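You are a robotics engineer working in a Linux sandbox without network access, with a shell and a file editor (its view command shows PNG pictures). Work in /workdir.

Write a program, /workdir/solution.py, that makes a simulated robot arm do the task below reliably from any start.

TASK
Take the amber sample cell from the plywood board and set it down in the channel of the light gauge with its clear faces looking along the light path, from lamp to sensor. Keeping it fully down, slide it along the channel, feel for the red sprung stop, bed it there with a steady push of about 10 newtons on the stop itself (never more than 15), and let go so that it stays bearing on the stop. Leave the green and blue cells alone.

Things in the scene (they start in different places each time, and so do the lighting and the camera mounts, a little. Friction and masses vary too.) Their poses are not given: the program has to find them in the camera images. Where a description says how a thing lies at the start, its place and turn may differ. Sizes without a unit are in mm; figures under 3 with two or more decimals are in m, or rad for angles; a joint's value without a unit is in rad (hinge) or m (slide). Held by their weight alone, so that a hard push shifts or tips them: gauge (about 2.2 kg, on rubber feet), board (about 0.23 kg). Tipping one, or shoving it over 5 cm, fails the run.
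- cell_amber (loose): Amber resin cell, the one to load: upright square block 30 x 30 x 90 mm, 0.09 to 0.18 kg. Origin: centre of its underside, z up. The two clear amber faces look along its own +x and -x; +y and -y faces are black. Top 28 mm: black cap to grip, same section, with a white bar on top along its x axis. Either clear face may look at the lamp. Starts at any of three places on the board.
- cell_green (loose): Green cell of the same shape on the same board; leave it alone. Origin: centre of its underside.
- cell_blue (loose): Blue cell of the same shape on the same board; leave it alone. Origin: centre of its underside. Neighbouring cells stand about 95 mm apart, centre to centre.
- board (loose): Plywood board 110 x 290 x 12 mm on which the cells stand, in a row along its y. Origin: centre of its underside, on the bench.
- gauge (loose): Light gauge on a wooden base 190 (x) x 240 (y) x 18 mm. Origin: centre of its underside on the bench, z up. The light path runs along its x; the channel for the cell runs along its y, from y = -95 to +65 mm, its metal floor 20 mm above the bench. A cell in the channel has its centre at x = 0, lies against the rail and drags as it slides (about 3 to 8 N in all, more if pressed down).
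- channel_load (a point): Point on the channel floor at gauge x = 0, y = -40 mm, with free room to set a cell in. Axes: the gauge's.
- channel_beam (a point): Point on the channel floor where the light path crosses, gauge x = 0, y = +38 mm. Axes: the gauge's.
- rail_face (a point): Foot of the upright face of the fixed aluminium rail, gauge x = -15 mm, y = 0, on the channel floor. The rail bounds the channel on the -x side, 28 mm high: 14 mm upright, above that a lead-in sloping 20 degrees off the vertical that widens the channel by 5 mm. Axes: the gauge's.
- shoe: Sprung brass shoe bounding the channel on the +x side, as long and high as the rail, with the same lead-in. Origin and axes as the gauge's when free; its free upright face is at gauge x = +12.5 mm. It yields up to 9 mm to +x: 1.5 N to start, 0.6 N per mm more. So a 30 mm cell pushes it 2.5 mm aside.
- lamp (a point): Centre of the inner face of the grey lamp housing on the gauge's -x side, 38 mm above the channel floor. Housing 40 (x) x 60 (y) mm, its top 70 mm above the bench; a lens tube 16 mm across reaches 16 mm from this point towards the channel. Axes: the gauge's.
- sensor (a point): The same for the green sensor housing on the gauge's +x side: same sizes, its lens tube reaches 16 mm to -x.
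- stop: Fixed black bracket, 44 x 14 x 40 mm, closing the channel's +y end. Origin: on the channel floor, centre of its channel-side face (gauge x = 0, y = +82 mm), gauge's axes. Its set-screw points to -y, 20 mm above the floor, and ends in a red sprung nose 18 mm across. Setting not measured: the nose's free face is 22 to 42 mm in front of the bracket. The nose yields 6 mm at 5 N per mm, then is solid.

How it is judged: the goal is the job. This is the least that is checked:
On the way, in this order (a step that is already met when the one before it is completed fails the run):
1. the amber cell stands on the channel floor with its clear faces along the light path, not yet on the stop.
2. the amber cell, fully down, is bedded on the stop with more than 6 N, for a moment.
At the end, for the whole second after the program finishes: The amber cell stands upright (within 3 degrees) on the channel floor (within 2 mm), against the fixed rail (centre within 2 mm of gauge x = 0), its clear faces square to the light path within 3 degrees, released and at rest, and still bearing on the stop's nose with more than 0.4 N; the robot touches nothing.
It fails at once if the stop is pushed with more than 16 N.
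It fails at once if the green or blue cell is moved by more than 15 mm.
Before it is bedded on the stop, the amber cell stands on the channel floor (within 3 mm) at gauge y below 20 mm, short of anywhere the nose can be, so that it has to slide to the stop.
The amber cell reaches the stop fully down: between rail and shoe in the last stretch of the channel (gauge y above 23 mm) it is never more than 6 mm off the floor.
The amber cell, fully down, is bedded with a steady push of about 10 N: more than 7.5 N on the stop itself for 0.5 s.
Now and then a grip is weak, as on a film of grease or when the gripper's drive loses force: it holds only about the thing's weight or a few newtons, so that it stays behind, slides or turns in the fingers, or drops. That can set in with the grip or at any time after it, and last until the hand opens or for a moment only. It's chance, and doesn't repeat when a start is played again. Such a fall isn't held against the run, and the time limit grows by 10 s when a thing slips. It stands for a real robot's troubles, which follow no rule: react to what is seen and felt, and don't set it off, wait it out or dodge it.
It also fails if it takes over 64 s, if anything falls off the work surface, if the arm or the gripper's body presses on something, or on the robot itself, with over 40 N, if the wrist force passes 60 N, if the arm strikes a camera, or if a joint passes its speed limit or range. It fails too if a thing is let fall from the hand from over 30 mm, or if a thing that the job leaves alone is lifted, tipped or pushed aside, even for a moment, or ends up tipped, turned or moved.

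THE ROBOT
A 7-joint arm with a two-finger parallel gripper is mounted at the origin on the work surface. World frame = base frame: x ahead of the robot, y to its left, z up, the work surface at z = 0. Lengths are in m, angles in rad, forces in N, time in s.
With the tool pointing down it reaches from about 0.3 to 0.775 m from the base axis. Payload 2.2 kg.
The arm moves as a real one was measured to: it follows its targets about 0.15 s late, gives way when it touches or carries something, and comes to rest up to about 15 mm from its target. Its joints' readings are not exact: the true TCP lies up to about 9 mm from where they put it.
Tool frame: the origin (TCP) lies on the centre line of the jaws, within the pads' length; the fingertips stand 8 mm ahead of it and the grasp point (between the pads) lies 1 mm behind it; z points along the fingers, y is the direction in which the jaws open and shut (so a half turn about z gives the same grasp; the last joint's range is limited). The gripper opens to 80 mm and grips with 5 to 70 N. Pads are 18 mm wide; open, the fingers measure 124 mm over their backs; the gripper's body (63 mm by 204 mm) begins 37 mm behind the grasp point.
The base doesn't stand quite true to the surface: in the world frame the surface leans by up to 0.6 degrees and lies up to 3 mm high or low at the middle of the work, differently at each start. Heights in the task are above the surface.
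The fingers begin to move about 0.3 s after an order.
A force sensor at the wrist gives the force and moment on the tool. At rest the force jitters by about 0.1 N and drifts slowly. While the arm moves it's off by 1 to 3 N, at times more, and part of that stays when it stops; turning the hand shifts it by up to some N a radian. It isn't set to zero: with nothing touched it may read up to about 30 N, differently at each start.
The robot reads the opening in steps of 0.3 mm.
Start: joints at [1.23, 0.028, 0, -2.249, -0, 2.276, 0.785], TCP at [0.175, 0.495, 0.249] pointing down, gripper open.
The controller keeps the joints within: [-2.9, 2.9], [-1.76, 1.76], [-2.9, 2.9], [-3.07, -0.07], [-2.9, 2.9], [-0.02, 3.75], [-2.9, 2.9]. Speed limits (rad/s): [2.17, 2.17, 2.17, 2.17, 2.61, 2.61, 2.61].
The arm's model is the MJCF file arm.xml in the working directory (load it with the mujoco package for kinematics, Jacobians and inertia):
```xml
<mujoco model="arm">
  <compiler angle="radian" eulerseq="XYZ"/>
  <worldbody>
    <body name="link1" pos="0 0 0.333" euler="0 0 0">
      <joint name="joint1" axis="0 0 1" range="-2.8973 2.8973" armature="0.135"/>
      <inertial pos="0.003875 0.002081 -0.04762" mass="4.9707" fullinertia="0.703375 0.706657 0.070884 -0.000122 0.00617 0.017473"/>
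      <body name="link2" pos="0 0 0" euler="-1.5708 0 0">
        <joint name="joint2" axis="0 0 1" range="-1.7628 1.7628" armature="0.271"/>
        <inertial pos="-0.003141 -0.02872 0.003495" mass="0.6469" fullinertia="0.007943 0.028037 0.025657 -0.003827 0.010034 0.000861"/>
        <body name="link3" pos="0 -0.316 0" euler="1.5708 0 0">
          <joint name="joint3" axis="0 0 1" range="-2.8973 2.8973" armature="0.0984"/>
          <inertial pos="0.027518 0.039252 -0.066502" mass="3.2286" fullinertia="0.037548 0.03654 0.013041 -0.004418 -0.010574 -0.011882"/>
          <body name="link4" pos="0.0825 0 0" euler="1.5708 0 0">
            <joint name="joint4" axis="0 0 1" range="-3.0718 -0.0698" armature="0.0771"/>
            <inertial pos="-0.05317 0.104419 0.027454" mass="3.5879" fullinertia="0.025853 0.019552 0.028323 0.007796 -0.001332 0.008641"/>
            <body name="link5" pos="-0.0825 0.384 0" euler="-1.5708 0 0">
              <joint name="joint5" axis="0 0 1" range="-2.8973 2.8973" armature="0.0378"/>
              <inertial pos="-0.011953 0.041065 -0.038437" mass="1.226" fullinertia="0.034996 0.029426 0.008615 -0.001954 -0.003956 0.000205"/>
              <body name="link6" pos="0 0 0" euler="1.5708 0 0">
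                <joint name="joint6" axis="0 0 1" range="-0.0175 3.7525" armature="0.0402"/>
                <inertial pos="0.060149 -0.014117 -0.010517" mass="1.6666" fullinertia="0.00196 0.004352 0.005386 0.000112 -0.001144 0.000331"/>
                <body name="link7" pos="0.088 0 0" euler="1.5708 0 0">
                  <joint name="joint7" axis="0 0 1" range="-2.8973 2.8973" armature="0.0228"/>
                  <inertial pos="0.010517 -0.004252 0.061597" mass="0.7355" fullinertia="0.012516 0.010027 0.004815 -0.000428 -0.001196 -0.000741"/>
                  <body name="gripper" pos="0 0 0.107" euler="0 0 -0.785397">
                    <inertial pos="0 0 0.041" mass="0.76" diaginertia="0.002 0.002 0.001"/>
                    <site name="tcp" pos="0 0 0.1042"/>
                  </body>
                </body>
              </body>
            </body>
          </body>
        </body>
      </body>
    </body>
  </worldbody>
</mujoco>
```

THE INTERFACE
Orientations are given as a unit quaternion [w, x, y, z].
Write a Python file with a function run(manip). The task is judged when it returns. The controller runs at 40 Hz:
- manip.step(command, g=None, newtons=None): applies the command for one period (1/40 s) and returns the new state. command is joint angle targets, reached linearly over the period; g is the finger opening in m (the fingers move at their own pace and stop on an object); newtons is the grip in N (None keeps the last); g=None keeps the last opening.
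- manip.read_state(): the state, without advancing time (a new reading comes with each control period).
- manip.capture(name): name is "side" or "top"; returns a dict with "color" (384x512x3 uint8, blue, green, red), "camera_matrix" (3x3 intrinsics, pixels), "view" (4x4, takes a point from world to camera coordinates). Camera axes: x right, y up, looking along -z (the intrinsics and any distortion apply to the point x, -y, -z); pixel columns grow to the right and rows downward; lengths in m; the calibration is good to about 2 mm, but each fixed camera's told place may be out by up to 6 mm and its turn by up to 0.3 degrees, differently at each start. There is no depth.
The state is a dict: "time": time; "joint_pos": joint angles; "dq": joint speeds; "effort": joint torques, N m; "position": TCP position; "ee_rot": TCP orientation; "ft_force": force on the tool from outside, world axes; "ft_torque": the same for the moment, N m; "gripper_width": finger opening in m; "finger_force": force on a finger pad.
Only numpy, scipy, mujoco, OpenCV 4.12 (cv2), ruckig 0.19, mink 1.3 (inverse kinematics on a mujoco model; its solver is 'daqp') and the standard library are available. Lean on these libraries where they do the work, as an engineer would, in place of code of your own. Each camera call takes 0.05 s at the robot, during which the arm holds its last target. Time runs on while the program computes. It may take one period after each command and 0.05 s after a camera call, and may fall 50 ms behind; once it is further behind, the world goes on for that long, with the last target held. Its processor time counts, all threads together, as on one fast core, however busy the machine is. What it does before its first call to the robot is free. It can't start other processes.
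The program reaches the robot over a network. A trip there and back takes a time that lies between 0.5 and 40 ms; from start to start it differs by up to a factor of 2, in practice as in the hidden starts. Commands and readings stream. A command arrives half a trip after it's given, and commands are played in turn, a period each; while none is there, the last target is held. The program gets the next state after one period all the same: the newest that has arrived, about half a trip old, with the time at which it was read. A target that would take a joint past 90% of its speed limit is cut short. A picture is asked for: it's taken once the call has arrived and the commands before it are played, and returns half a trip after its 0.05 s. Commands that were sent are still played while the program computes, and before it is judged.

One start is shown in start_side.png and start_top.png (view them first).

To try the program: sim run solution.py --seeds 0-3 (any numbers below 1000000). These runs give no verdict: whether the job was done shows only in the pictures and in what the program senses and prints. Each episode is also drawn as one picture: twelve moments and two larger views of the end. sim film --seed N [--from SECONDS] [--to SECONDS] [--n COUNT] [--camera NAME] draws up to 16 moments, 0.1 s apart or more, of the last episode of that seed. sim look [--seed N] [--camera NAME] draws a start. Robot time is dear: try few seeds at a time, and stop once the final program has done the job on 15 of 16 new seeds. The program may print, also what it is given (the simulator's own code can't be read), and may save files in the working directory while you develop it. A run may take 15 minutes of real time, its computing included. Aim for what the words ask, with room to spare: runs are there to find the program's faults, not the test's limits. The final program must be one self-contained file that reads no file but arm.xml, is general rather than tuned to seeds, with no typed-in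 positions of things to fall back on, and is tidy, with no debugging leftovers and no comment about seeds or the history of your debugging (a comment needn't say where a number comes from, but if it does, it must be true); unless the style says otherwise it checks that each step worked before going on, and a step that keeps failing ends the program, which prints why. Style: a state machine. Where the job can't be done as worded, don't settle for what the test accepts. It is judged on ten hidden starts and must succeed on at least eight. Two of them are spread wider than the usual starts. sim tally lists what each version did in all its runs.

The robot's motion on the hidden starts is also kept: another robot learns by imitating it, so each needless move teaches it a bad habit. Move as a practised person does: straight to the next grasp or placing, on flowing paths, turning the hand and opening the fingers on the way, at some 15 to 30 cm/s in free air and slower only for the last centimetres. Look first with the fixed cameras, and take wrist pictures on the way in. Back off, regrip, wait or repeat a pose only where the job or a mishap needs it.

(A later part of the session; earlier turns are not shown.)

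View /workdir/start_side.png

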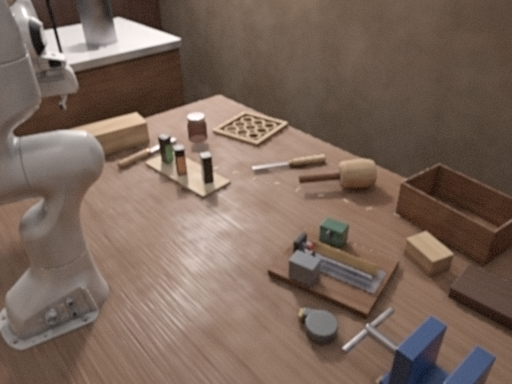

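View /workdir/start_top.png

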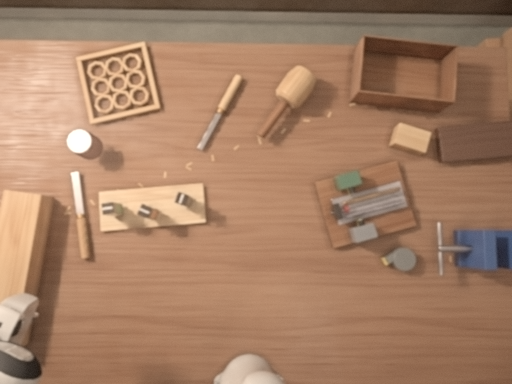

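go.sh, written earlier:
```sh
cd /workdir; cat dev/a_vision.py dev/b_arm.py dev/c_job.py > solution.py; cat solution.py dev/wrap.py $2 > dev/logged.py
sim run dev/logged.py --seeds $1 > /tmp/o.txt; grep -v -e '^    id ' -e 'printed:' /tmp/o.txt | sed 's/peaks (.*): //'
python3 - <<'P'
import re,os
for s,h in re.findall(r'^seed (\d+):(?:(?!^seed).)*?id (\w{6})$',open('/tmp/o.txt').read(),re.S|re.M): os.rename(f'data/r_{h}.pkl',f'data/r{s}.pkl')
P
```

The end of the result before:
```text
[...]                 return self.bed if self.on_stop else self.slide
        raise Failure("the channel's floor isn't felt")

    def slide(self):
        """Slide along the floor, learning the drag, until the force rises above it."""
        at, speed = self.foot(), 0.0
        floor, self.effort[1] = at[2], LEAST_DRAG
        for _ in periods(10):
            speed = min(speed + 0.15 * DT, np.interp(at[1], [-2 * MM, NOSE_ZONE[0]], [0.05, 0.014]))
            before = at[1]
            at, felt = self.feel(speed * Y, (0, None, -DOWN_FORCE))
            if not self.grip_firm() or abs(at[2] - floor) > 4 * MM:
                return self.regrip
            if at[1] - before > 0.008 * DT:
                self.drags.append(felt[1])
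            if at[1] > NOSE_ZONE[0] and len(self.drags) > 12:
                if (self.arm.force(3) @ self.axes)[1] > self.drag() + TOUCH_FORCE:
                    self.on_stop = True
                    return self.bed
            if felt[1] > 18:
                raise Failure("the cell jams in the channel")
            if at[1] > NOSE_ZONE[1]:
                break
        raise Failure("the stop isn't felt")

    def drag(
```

```bash
cd /workdir && cat dev/a_vision.py
```

```bash
cd /workdir && cat dev/b_arm.py
```

```bash
cd /workdir && cat dev/c_job.py; cat dev/go.sh dev/wrap.py
```

```text
"""Load the amber cell into the light gauge and bed it on the sprung stop.

Things are found by fitting box models to the pictures of both cameras. A Kalman filter reconciles
the cameras with each other and with the arm, which it sees by the dark disc on top of the wrist
and by the cell in the hand. From the mouth of the channel on, the job is done by feel.
"""
import copy
import itertools
from collections import Counter, deque

import cv2
import mink
import mujoco
import numpy as np
import ruckig
from scipy.spatial.transform import Rotation

MM = 1e-3
DT = 1 / 40
X, Y, UP = np.eye(3)

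CELL_HALF, CELL_HEIGHT = 15 * MM, 90 * MM
BOARD_TOP, FLOOR, RAIL_HEIGHT, HOUSING_TOP = 12 * MM, 20 * MM, 28 * MM, 70 * MM
SENSOR_CENTRE = np.array([72.5, 38, 0]) * MM
LOADING_PLACE = np.array([0, -40, 20]) * MM
NOSE_ZONE = (15 * MM, 57 * MM)          # gauge y of the cell's centre at the nose, with room for error

# The oval disc on top of the wrist, measured from pictures, in the tool frame with the last joint at pi / 4.
DISC_CENTRE, DISC_RADII, DISC_TILT = np.array([1, 2.7, -281.5]) * MM, np.array([34.2, 32.3]) * MM, -0.27

GRIP_HEIGHT = 73 * MM                   # of the TCP above the cell's underside
LOOSE_IN_HAND = np.array([10, 0.2, 10]) * MM  # the jaws fix the cell's place only along their own axis
WIDE, FINGER_THICKNESS = 54 * MM, 18 * MM
GRIP_FORCE = 70.0
DOWN_FORCE = 6.0                        # keeps the cell down, and adds more to the gauge's footing than to the drag
LEAST_DRAG = 3.0
CRAWL_FRICTION = 1.08                   # the drag at a crawl, over the drag in steady sliding
TOUCH_FORCE = 2.2                       # above the drag
BED_FORCE = 10.0                        # above the drag
NOSE_AND_GRIP_STIFFNESS = 2.8 / MM      # the two in series, as felt at the hand


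class Failure(Exception):
    """The job cannot go on."""


# ---------------------------------------------------------------- geometry

def rot(vector):
    return cv2.Rodrigues(np.asarray(vector, float))[0]


def rotvec(matrix):
    return Rotation.from_matrix(matrix).as_rotvec()


def yawed(angle):
    return rot(angle * UP)


def pointing_down(yaw):
    return yawed(yaw) @ np.diag([1.0, -1.0, -1.0])


def grid(xs, ys, z):
    return np.stack(np.meshgrid(xs, ys, [z], indexing="ij"), -1)[:, :, 0]


def box(x0, x1, y0, y1, z0, z1, lean=0.0):
    """Faces -x, +x, -y, +y, -z, +z of a box given in mm, its top shifted in x by `lean`."""
    corners = np.array([[x + lean * (z == z1), y, z] for x in (x0, x1) for y in (y0, y1) for z in (z0, z1)])
    return MM * corners[[[0, 1, 3, 2], [4, 6, 7, 5], [0, 4, 5, 1], [2, 3, 7, 6], [0, 2, 6, 4], [1, 5, 7, 3]]]


def wall(x0, x1, lean):
    return np.r_[box(x0, x1, -95, 65, 20, 34)[:4], box(x0, x1, -95, 65, 34, 48, lean)]


def placed(model, position, rotation):
    return [solid @ rotation.T + position for solid in model]


# A model is a list of solids in drawing order. Sizes that the task doesn't give are measured from pictures.
# The cell is a black block, drawn slim as it looks slim, with two clear panels and a white bar.
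CELL = [box(-14, 14, -14, 14, 0, 90), box(-14.5, 14.5, -12.7, 12.7, 2, 62.5)[:2], box(-14, 14, -4, 4, 89, 90)[5:]]
CELL_FACES, CLEAR_FACES, BAR_FACE = 9, np.array([6, 7]), 8
CELL_BELOW_FINGERS = [box(-15, 15, -15, 15, 0, 56)]
GAUGE_BASE = [box(-95, 95, -120, 120, 0, 18), box(-38, 38, -110, 94, 18, 20)[5:]]
GAUGE_PARTS = [box(52.5, 92.5, 8, 68, 18, 70), box(36.5, 52.5, 31, 45, 51, 65), box(-22, 22, 82, 96, 20, 60),
               wall(12.5, 17.5, 5), wall(-20, -15, -5),
               box(-52.5, -36.5, 31, 45, 51, 65), box(-92.5, -52.5, 8, 68, 18, 70)]

# Points over the open fingers, the gripper's body and the wrist, in the tool frame.
HAND = MM * np.array([*itertools.product((-10, 0, 10), (-38, -27, 27, 38), (8, 0, -8)),
                      *itertools.product((-11, 0, 11), (-49, -38, -27, 27, 38, 49), (-18, -28)),
                      *itertools.product((-31, -15, 0, 15, 31), np.linspace(-102, 102, 18), (-38, -60, -85, -110)),
                      *itertools.product((-50, -25, 0, 25, 50), (-50, -25, 0, 25, 50), range(-280, -120, 30))])


# ---------------------------------------------------------------- vision

class View:
    """A picture together with the camera that took it."""
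    BLUR = 0.9  # pixels

    def __init__(self, name, shot):
        self.name = name
        self.image = shot["color"].astype(np.float32)
        self.matrix = shot["camera_matrix"] @ np.diag([1.0, -1.0, -1.0]) @ shot["view"][:3]
        self.centre = np.linalg.inv(shot["view"])[:3, 3]
        self.middle = shot["camera_matrix"][:2, 2]

    def project(self, points):
        p = points @ self.matrix[:, :3].T + self.matrix[:, 3]
        return p[..., :2] / p[..., 2:]

    def at_height(self, pixel, z):
        ray = np.linalg.solve(self.matrix[:, :3], [*pixel, 1.0])
        return self.centre + ray * (z - self.centre[2]) / ray[2]

    def across(self, point):
        """Two directions, as columns, square to the line of sight to a point."""
        return np.linalg.svd((point - self.centre)[None])[2][1:].T

    def sample(self, channel, points):
        return cv2.remap(channel, self.project(points).astype(np.float32), None, cv2.INTER_LINEAR,
                         borderMode=cv2.BORDER_REPLICATE)

    def pixels_around(self, solids, margin):
        mask = np.zeros(self.image.shape[:2], np.uint8)
        for solid in solids:
            hull = cv2.convexHull(self.project(solid.reshape(-1, 3)).round().astype(np.int32))
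            cv2.fillConvexPoly(mask, hull, 1)
            cv2.polylines(mask, [hull], True, 1, 2 * margin)
        rows, cols = np.nonzero(mask)
        if len(rows) < 20:
            raise Failure(f"what is looked for lies outside the {self.name} picture")
        return np.array([cols, rows, np.ones_like(rows)], np.float32), (rows, cols)

    def render(self, solids, pixels, blur):
        """Each face's share of each pixel, then the background's share and two ramps across the background."""
        quads = self.project(np.concatenate(solids))
        edges = np.roll(quads, -1, 1) - quads
        normals = edges[..., ::-1] * [1, -1] / (np.linalg.norm(edges, axis=2, keepdims=True) + 1e-9)
        lines = (np.dstack([normals, -(normals * quads).sum(2)]) * 0.85 / blur).astype(np.float32)
        facing = (normals[:, 0] * edges[:, 1]).sum(1) > 0
        inside = np.tanh(lines[facing].reshape(-1, 3) @ pixels).reshape(-1, 2, 2, pixels.shape[1])
        shares = np.zeros((len(quads), pixels.shape[1]), np.float32)
        shares[facing] = np.maximum(inside.mean(1), 0).prod(1)
        left = np.ones(pixels.shape[1], np.float32)
        for layer in reversed(np.split(shares, np.cumsum([len(solid) for solid in solids])[:-1])):
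            layer *= left
            left = np.maximum(left - layer.sum(0), 0)
        return np.vstack([shares, left, left * (pixels[:2] - pixels[:2].mean(1, keepdims=True)) / 20])

    def fit_terms(self, scene, x, steps, blurs, pixels, index, backdrop):
        """For each blur, yield this view's robust Gauss-Newton terms at `x`, which the caller updates in place."""
        weights = np.ones(pixels.shape[1], np.float32)
        for extra, repeats in itertools.groupby(blurs):
            seen = smoothed(self.image, index, extra)
            behind = smoothed(backdrop.image, index, extra) if backdrop else 0 * seen
            blur = np.hypot(self.BLUR, extra)
            for _ in repeats:
                shares = self.render(scene(x), pixels, blur)
                weighted = shares * weights
                solver = np.linalg.inv(weighted @ shares.T + 0.02 * np.eye(len(shares))).astype(np.float32)
                colours = solver @ (weighted @ (seen - shares[-3, :, None] * behind))
                error = seen - shares.T @ colours - shares[-3, :, None] * behind
                slopes = []
                for delta in np.diag(steps):
                    change = 10 * (self.render(scene(x + delta / 10), pixels, blur) - shares)
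                    slope = change.T @ colours + change[-3, :, None] * behind
                    slopes.append((slope - shares.T @ (solver @ (weighted @ slope))).ravel())
                size = (error ** 2).sum(1)
                weights = 1 / (1 + size / (4 * np.median(size) + 30))
                yield (slopes * np.repeat(weights, 3)) @ np.transpose([*slopes, error.ravel()])


def fit(views, scene, guess, steps, blurs, margin, region=None, backdrops=()):
    """Adjust the parameters of scene(parameters) until its flat-coloured faces match the pictures.

    One step is taken for each extra blur in `blurs`; the faces' colours are solved for along the way.
    Only pixels around `region`, by default the whole scene, count. `backdrops` are earlier views of what lies behind.
    """
    x = np.array(guess, float)
    for terms in zip(*[view.fit_terms(scene, x, steps, blurs, *view.pixels_around(region or scene(x), margin), backdrop)
                       for view, backdrop in itertools.zip_longest(views, backdrops)]):
        total = sum(terms)
        x += np.clip(1.3 * np.linalg.solve(total[:, :-1] + 10 * np.eye(len(x)), total[:, -1]), -4, 4) * steps
    return x


def smoothed(image, index, sigma):
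    """The pixels at `index` of the image blurred by `sigma`."""
    if not sigma:
        return image[index]
    rows, cols = index
    top, left = max(rows.min() - 8, 0), max(cols.min() - 8, 0)
    return cv2.GaussianBlur(image[top:rows.max() + 9, left:cols.max() + 9], (0, 0), sigma)[rows - top, cols - left]


def warmth(image):
    """High on wood, near zero on anything grey."""
    return (image[..., 2] - image[..., 0]) / (image.sum(-1) + 3)


def spot_gauge(top):
    """Rough x, y, yaw of the gauge: from the green housing, turn until grey and wood lie where they should."""
    b, g, r = cv2.split(top.image + 1)
    green = cv2.blur((g - np.maximum(r, b)) / (r + g + b), (13, 13))
    sensor = top.at_height(cv2.minMaxLoc(green)[3], HOUSING_TOP) * [1, 1, 0]
    patches = [(-87, -57, 13, 63, 70), (-30, 5, -95, 85, 20), (-85, -45, -110, -20, 18), (45, 85, -110, -20, 18)]
    points = MM * np.array([grid(np.linspace(x0, x1, 8), np.linspace(y0, y1, 8), z).reshape(-1, 3)
                            for x0, x1, y0, y1, z in patches]) - SENSOR_CENTRE
    warm, yaws = warmth(top.image), np.radians(np.arange(-180, 180, 2))
    scores = [top.sample(warm, sensor + points @ yawed(yaw).T).mean(1) @ [-1, -1, 1, 1] for yaw in yaws]
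    if max(scores) < 0.1:
        raise Failure("the gauge is not in view")
    yaw = yaws[np.argmax(scores)]
    return np.array([*(sensor - yawed(yaw) @ SENSOR_CENTRE)[:2], yaw])


def fit_gauge(view, guess, blurs):
    from_lamp_side = (view.centre - [*guess[:2], 0]) @ yawed(guess[2])[:, 0] < 0
    model = GAUGE_BASE + GAUGE_PARTS[::1 if from_lamp_side else -1]
    return fit([view], lambda p: placed(model, [*p[:2], 0], yawed(p[2])), guess, [1.5 * MM, 1.5 * MM, 0.01], blurs, 5)


def find_gauge(top, side):
    """The gauge's x, y, yaw according to each camera."""
    from_top = fit_gauge(top, spot_gauge(top), [2, 1, 1, 0, 0])
    from_side = fit_gauge(side, from_top, [3, 3, 3, 3, 1.5, 1.5, 0, 0, 0, 0])
    if abs(from_top[2] - from_side[2]) > 0.07:
        raise Failure("the cameras disagree about the gauge")
    return from_top, from_side


def spot_caps(top, xs, ys, height, count):
    """The places that look most like a cap's top (black, white bar, black): rows of x, y, yaw, score."""
    pitch = 2.5 * MM
    points = grid(np.arange(*xs, pitch), np.arange(*ys, pitch), height)
    plan = top.sample(top.image, points)
    light = np.log(plan[..., 2] + 1)
    around = np.log(cv2.medianBlur(plan[..., 2].astype(np.uint8), 31) + np.float32(1))
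    turns, scores = np.arange(12) * np.pi / 12, []
    for turn in turns:
        along, across, _ = (grid(*[np.arange(-5, 6) * pitch / MM] * 2, 0) @ yawed(turn)).transpose(2, 0, 1)
        stripes = [(abs(along) < 11) * np.maximum(2.5 - abs(across - at), 0) for at in (0, -10, 10)]
        bar, left, right = (cv2.filter2D(light, -1, stripe / stripe.sum()) for stripe in stripes)
        scores.append(np.minimum(bar, around) - np.maximum(left, right))
    warm = cv2.blur(warmth(plan), (5, 5))
    grey = np.median(warm) - 0.135
    score = np.max(scores, 0) - 5 * np.maximum(abs(warm - grey) - 0.06, 0)
    caps = []
    for _ in range(count):
        row, col = np.unravel_index(score.argmax(), score.shape)
        caps.append([*points[row, col, :2], turns[np.argmax([s[row, col] for s in scores])], score[row, col]])
        cv2.circle(score, (int(col), int(row)), 11, -1, cv2.FILLED)
    return np.array(caps)


def spot_row(top, gauge):
    """Rough x, y, yaw of the three caps in reach that stand in a row on something paler than the bench."""
    caps = spot_caps(top, (0.2, 0.82), (-0.6, 0.6), BOARD_TOP + CELL_HEIGHT, 14)
    on_gauge = (abs((caps[:, :2] - gauge[:2]) @ yawed(gauge[2])[:2, :2]) < [0.07, 0.11]).all(1)
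    best, row = 0.4, None
    for trio in itertools.combinations(caps[~on_gauge], 3):
        trio = np.array(trio)
        middle, first, last = trio[np.argsort(np.linalg.norm(trio[:, :2] - trio[:, :2].mean(0), axis=1)), :2]
        length, turn = np.linalg.norm(last - first), yawed(np.arctan2(*(last - first)[::-1]))
        along, across = (middle - first) @ turn[:2, :2]
        if 0.12 < length < 0.265 and 0.03 < along < length - 0.03 and abs(across) < 0.07:
            strips = grid(np.linspace(0, length, 20), [-0.03, -0.015, 0.015, 0.03, -0.1, 0.1], BOARD_TOP)
            light = np.log(top.sample(top.image, strips @ turn.T + [*first, 0])[..., 1] + 1)
            score = trio[:, 3].mean() + trio[:, 3].min() + np.median(light[:, :4]) - np.median(light[:, 4:])
            if score > best:
                best, row = score, trio[:, :3]
    if row is None:
        raise Failure("the row of cells is not in view")
    return row


def standing(cell, z=BOARD_TOP):
    return placed(CELL, [*cell[:2], z], yawed(cell[2]))


def fit_standing(top, guess, z):
    return fit([top], lambda cell: standing(cell, z), guess, [MM, MM, 0.03], [1, 1, 0, 0, 0, 0], 2)


def fit_row(view, cells, shift):
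    """The cells, farthest first, shifted together to match the picture."""
    def row(shift):
        return [solid for cell in cells + [*shift, 0] for solid in standing(cell)]

    for blurs, margin in (([3, 2, 2, 1, 1], 5), ([1, 0, 0, 0], 2)):
        shift = fit([view], row, shift, [2 * MM] * 2, blurs, margin)
    return cells + [*shift, 0]


def fit_held(side, foot, rotation, backdrop):
    """Where the held cell's foot is, moved from `foot` square to the line of sight."""
    across = side.across(foot)
    for blurs, margin in (([3] * 4 + [2] * 4, 5), ([1] * 6 + [0] * 6, 4)):
        shift = fit([side], lambda p: placed(CELL, foot + across @ p, rotation), [0, 0], [MM, MM], blurs, margin,
                    placed(CELL_BELOW_FINGERS, foot, rotation), [backdrop])
        foot = foot + across @ shift
    return foot


def colour_votes(view, cells):
    """How amber, green and blue each cell's clear face looks, weighted by how much of it shows."""
    hues = np.array([[0.3, 0.95], [0.45, -0.9], [-0.95, -0.3]])  # directions in (green - blue, red - green)
    cast = np.array([0.18, 0.16])                                # what the wood around adds to any face
    solids = [solid for cell in cells for solid in standing(cell)]
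    votes = []
    for i, cell in enumerate(cells):
        pixels, index = view.pixels_around(standing(cell), 2)
        shares = view.render(solids, pixels, 1.0)
        spread = np.linalg.inv(shares @ shares.T + 0.02 * np.eye(len(shares)))
        chroma = np.diff(view.image[index]) / view.image[index].mean() - cast
        face = max(i * CELL_FACES + CLEAR_FACES, key=lambda face: shares[face].sum())
        votes.append(hues @ (spread[face] @ shares @ chroma) / (1 + 2 * spread[face, face]))
    return np.array(votes)


def find_disc(top, centre, rotation):
    """Pixel of the middle of the wrist's dark disc, expected near `centre`; None if its rim isn't seen."""
    angles = np.arange(48) * np.pi / 24
    spokes = np.c_[np.cos(angles), np.sin(angles)]
    plane = (rotation[:, :2] * DISC_RADII).T
    design, red = np.c_[spokes, np.ones(len(spokes))], top.image[..., 2] + 1
    for reach in (0.6, 0.25, 0.15, 0.15):
        radii = 1 + np.linspace(-reach, reach, 41)
        rise = np.gradient(np.log(top.sample(red, centre + (spokes @ plane)[:, None] * radii[:, None])), axis=1)
        peak = np.maximum(rise - 0.6 * rise.max(1, keepdims=True), 1e-9)
        rim, weights = peak @ radii / peak.sum(1), np.ones(len(spokes))
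        for _ in range(5):
            circle = np.linalg.lstsq(design * weights[:, None], rim * weights, rcond=None)[0]
            miss = abs(design @ circle - rim)
            weights = 1 / np.hypot(1, miss / (0.1 * reach))
        centre = centre + circle[:2] @ plane
    return top.project(centre) if np.median(miss) < 0.03 and abs(circle[2] - 1) < 0.06 else None


def painted_out(view, solids):
    """The view as it would look without the solids."""
    mask, bare = np.zeros(view.image.shape[:2], np.uint8), copy.copy(view)
    mask[view.pixels_around(solids, 3)[1]] = 1
    bare.image = cv2.inpaint(view.image.astype(np.uint8), mask, 3, cv2.INPAINT_TELEA).astype(np.float32)
    return bare


def cell_evidence(view, bare):
    """Per pixel, how much better a black, an amber and a white face explain it than the bare scene or a shadow."""
    def ramp(value, low, high):
        return np.clip((value - low) / (high - low), 0, 1)

    new, old = (cv2.GaussianBlur(image, (0, 0), 0.7) + 8 for image in (view.image, bare.image))
    ratio = np.log(new / old)
    lighter = (ratio - np.median(ratio[::4, ::4], (0, 1))).mean(2)
    warm, light = warmth(new), new / np.median(new[::4, ::4], (0, 1))
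    tinted = ramp(abs(warm - warmth(old)) + 0.05 * np.minimum(lighter, 0), 0.015, 0.06)
    changed = np.max([tinted, ramp(lighter, 0.04, 0.15), ramp(lighter, -0.05, -0.8)], 0)
    black = ramp(warm, 0.2, 0.1) * ramp(light[..., 2], 1.0, 0.55)
    amber = ramp(warm, 0.11, 0.19) * ramp(light[..., 2], 0.5, 0.85)
    white = ramp(cv2.morphologyEx(np.log(new[..., 0]), cv2.MORPH_TOPHAT, np.ones((7, 7))), 0.05, 0.3)
    return changed[..., None] + np.dstack([black, amber, 4 * white]) - 1


def cell_skin():
    """Points spread over the cell, from its middle, with their outward areas and materials (black, amber, white)."""
    half, points, areas = np.array([CELL_HALF, CELL_HALF, CELL_HEIGHT / 2]), [], []
    for axis, sign in itertools.product(range(3), (-1, 1)):
        spans = [[sign * h] if i == axis else np.arange(3 * MM - h, h, 6 * MM) for i, h in enumerate(half)]
        face = list(itertools.product(*spans))
        points += face
        areas += [sign * np.eye(3)[axis] * (6 * MM) ** 2] * len(face)
    points, areas = np.array(points), np.array(areas)
    amber = (areas[:, 0] != 0) & (points[:, 2] < 17 * MM)
    white = (areas[:, 2] > 0) & (abs(points[:, 1]) < 4 * MM)
    return points, areas, amber + 2 * white


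def find_lost_cell(views, bares, last_held):
    """Foot and rotation of the cell, however it lies: a random search over both views, finished by fitting."""
    points, areas, materials = cell_skin()
    evidence = [cell_evidence(view, bare) for view, bare in zip(views, bares)]
    centred, random = placed(CELL, -CELL_HEIGHT / 2 * UP, np.eye(3)), np.random.default_rng(0)

    def scores(middles, turns):
        """The area of each pose's outline that the evidence backs, less what makes it an unlikely way to rest."""
        matrices = turns.as_matrix().reshape(-1, 3, 3).transpose(0, 2, 1)
        skins = middles[:, None] + points @ matrices
        total = 0.1 * np.minimum(skins[..., 2].min(1), 0) - 0.004 * (1 - abs(matrices[..., 2]).max(1))
        total -= 0.001 * (matrices[:, 2, 2] < -0.7)
        for view, maps in zip(views, evidence):
            sight = view.centre - middles[0]
            shown = np.maximum(matrices @ sight @ areas.T / np.linalg.norm(sight), 0)
            total += (shown * view.sample(maps, skins)[:, range(len(points)), materials]).sum(1)
        return total

    def climb(middle, turn, spreads):
        for spread in spreads:
            tries = random.normal(size=(60, 6)) * spread * np.repeat([1, 30], 3)
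            found = scores(middle + tries[:, :3], Rotation.from_rotvec(tries[:, 3:]) * turn)
            step = tries[np.argsort(found)[-5:]].mean(0)
            middle, turn = middle + step[:3], Rotation.from_rotvec(step[3:]) * turn
        return scores(middle[None], turn)[0], middle, turn

    def best(results):
        return max(results, key=lambda result: result[0])

    space = np.concatenate([grid(np.arange(0.3, 0.82, 8 * MM), np.arange(-0.55, 0.5, 8 * MM), z)
                            for z in np.arange(15, 90, 10) * MM])
    blobs = np.prod([view.sample(cv2.GaussianBlur(maps[..., :2].max(2).clip(0.01), (0, 0), 3), space)
                     for view, maps in zip(views, evidence)], 0)
    blobs /= 1 + (np.linalg.norm((space - last_held)[..., :2], axis=2) / 0.15) ** 2
    climbs = []
    for _ in range(3):
        middle = space.reshape(-1, 3)[blobs.argmax()]
        blobs[np.linalg.norm(space - middle, axis=2) < 35 * MM] = 0
        for start, turns, count in ((middle, Rotation.random(500, random), 4),
                                    ([*middle[:2], 52 * MM], Rotation.from_rotvec(np.outer(np.arange(12) / 4, UP)), 1)):
            ranked = np.argsort(scores(np.tile(start, (len(turns), 1)), turns))
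            climbs += [climb(start, turns[i], np.linspace(8, 2, 8) * MM) for i in ranked[-count:]]
    _, middle, turn = best(climbs)
    same_shape = Rotation.from_euler("zx", [[0, 0], [90, 0], [0, 180], [90, 180]], degrees=True)
    score, middle, turn = best(climb(middle, turn * swap, np.linspace(5, 1, 9) * MM) for swap in same_shape)
    if score < 600 * MM ** 2:
        raise Failure("the amber cell is lost and can't be seen")
    step = fit(views, lambda p: placed(centred, middle + p[:3], rot(p[3:]) @ turn.as_matrix()), np.zeros(6),
               [MM] * 3 + [0.02] * 3, [1] * 5 + [0] * 8, 3, backdrops=bares)
    rotation = rot(step[3:]) @ turn.as_matrix()
    return middle + step[:3] - rotation[:, 2] * CELL_HEIGHT / 2, rotation


def cell_shows(view, bare, foot, rotation):
    """Whether the upper part of the cell is seen at this pose."""
    points, areas, materials = cell_skin()
    shown = (areas @ rotation.T @ (view.centre - foot) > 0) & (points[:, 2] > -10 * MM)
    found = view.sample(cell_evidence(view, bare), foot + (points[None, shown] + CELL_HEIGHT / 2 * UP) @ rotation.T)
    return found[0, range(shown.sum()), materials[shown]].mean() > 0


def bare_spots(top):
    """Places in easy reach where the picture shows nothing but bench."""
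    edges = cv2.morphologyEx(np.log(cv2.blur(top.image, (3, 3)) + 8), cv2.MORPH_GRADIENT, np.ones((3, 3))).max(2)
    patch = grid(*[np.arange(-50, 51, 4) * MM] * 2, 0)
    spots = [radius * yawed(bearing)[:, 0] for radius in (0.36, 0.41, 0.46, 0.51) for bearing in np.arange(-0.7, 0.45, 0.1)]
    return [spot for spot in spots if spot[0] > 0.33 and top.sample(edges, spot + patch).max() < 0.15]


class Estimate:
    """Kalman filter over the errors of cameras, bench and joint readings, and the places of things."""
    CAMERA = [3 * MM] * 3 + [0.0025] * 3 + [0.002]  # place, turn, scale
    SPREADS = {"top": CAMERA, "side": CAMERA, "bench": [1.7 * MM, 0.0045, 0.0045],
               "joints": [0.0035] * 4 + [0.006] * 3, "gauge": [0] * 2, "cell": [0] * 2, "foot": [0] * 3}
    USUAL_JOINT_ERRORS = np.array([1, 2, 2, -5, 8, -13, 0]) * 1e-3  # this arm's, estimated from pictures of it

    def __init__(self, middle):
        ends = np.cumsum([len(spread) for spread in self.SPREADS.values()])
        self.parts = {name: slice(end - len(spread), end) for (name, spread), end in zip(self.SPREADS.items(), ends)}
        self.mean = np.zeros(ends[-1])
        self.mean[self.parts["joints"]] = self.USUAL_JOINT_ERRORS
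        self.covariance = np.diag(np.concatenate(list(self.SPREADS.values())) ** 2)
        self.middle = middle

    def __getitem__(self, name):
        return self.mean[self.parts[name]].copy()

    def restart(self, name, value, spread=30 * MM):
        part = self.parts[name]
        self.mean[part] = value
        self.covariance[part, :] = self.covariance[:, part] = 0
        self.covariance[part, part] = np.eye(len(value)) * np.square(spread)

    def on_bench(self, point):
        return np.array([*point[:2], self["bench"] @ [1, *(point[:2] - self.middle)]])

    def place(self, name):
        """The point of the bench under the gauge or the cell."""
        return self.on_bench(self[name])

    def observe(self, miss, noise):
        """Take in that miss(), a function of this estimate, is zero to within `noise`."""
        mean, base, columns = self.mean, miss(), []
        for delta in 1e-5 * np.eye(len(mean)):
            self.mean = mean + delta
            columns.append((miss() - base) / 1e-5)
        slope = np.transpose(columns)
        cross = self.covariance @ slope.T
        gain = cross @ np.linalg.inv(slope @ cross + noise ** 2 * np.eye(len(base)))
        self.mean, self.covariance = mean - gain @ base, self.covariance - gain @ cross.T

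    def corrected(self, view):
        """The view with its camera's errors taken out."""
        shift, turn, (scale,) = np.split(self[view.name], [3, 6])
        turn, fixed = rot(turn), copy.copy(view)
        fixed.centre = view.centre - shift @ turn
        fixed.matrix = view.matrix[:, :3] @ np.c_[turn, -turn @ fixed.centre]
        fixed.matrix[:2] += scale * (fixed.matrix[:2] - np.outer(view.middle, fixed.matrix[2]))
        return fixed

    def sight(self, view, point, pixel):
        """Take in that point(), a function of this estimate, was seen at a pixel."""
        self.observe(lambda: self.corrected(view).project(point()) - pixel, 0.3)

    def locate(self, name, height, views, places):
        """Place a thing afresh from where each view, taken as told, puts its point at this height."""
        self.restart(name, places[0][:2])
        for view, place in zip(views, places):
            self.sight(view, lambda: self.place(name) + height * UP, view.project(np.r_[place[:2], height]))
```

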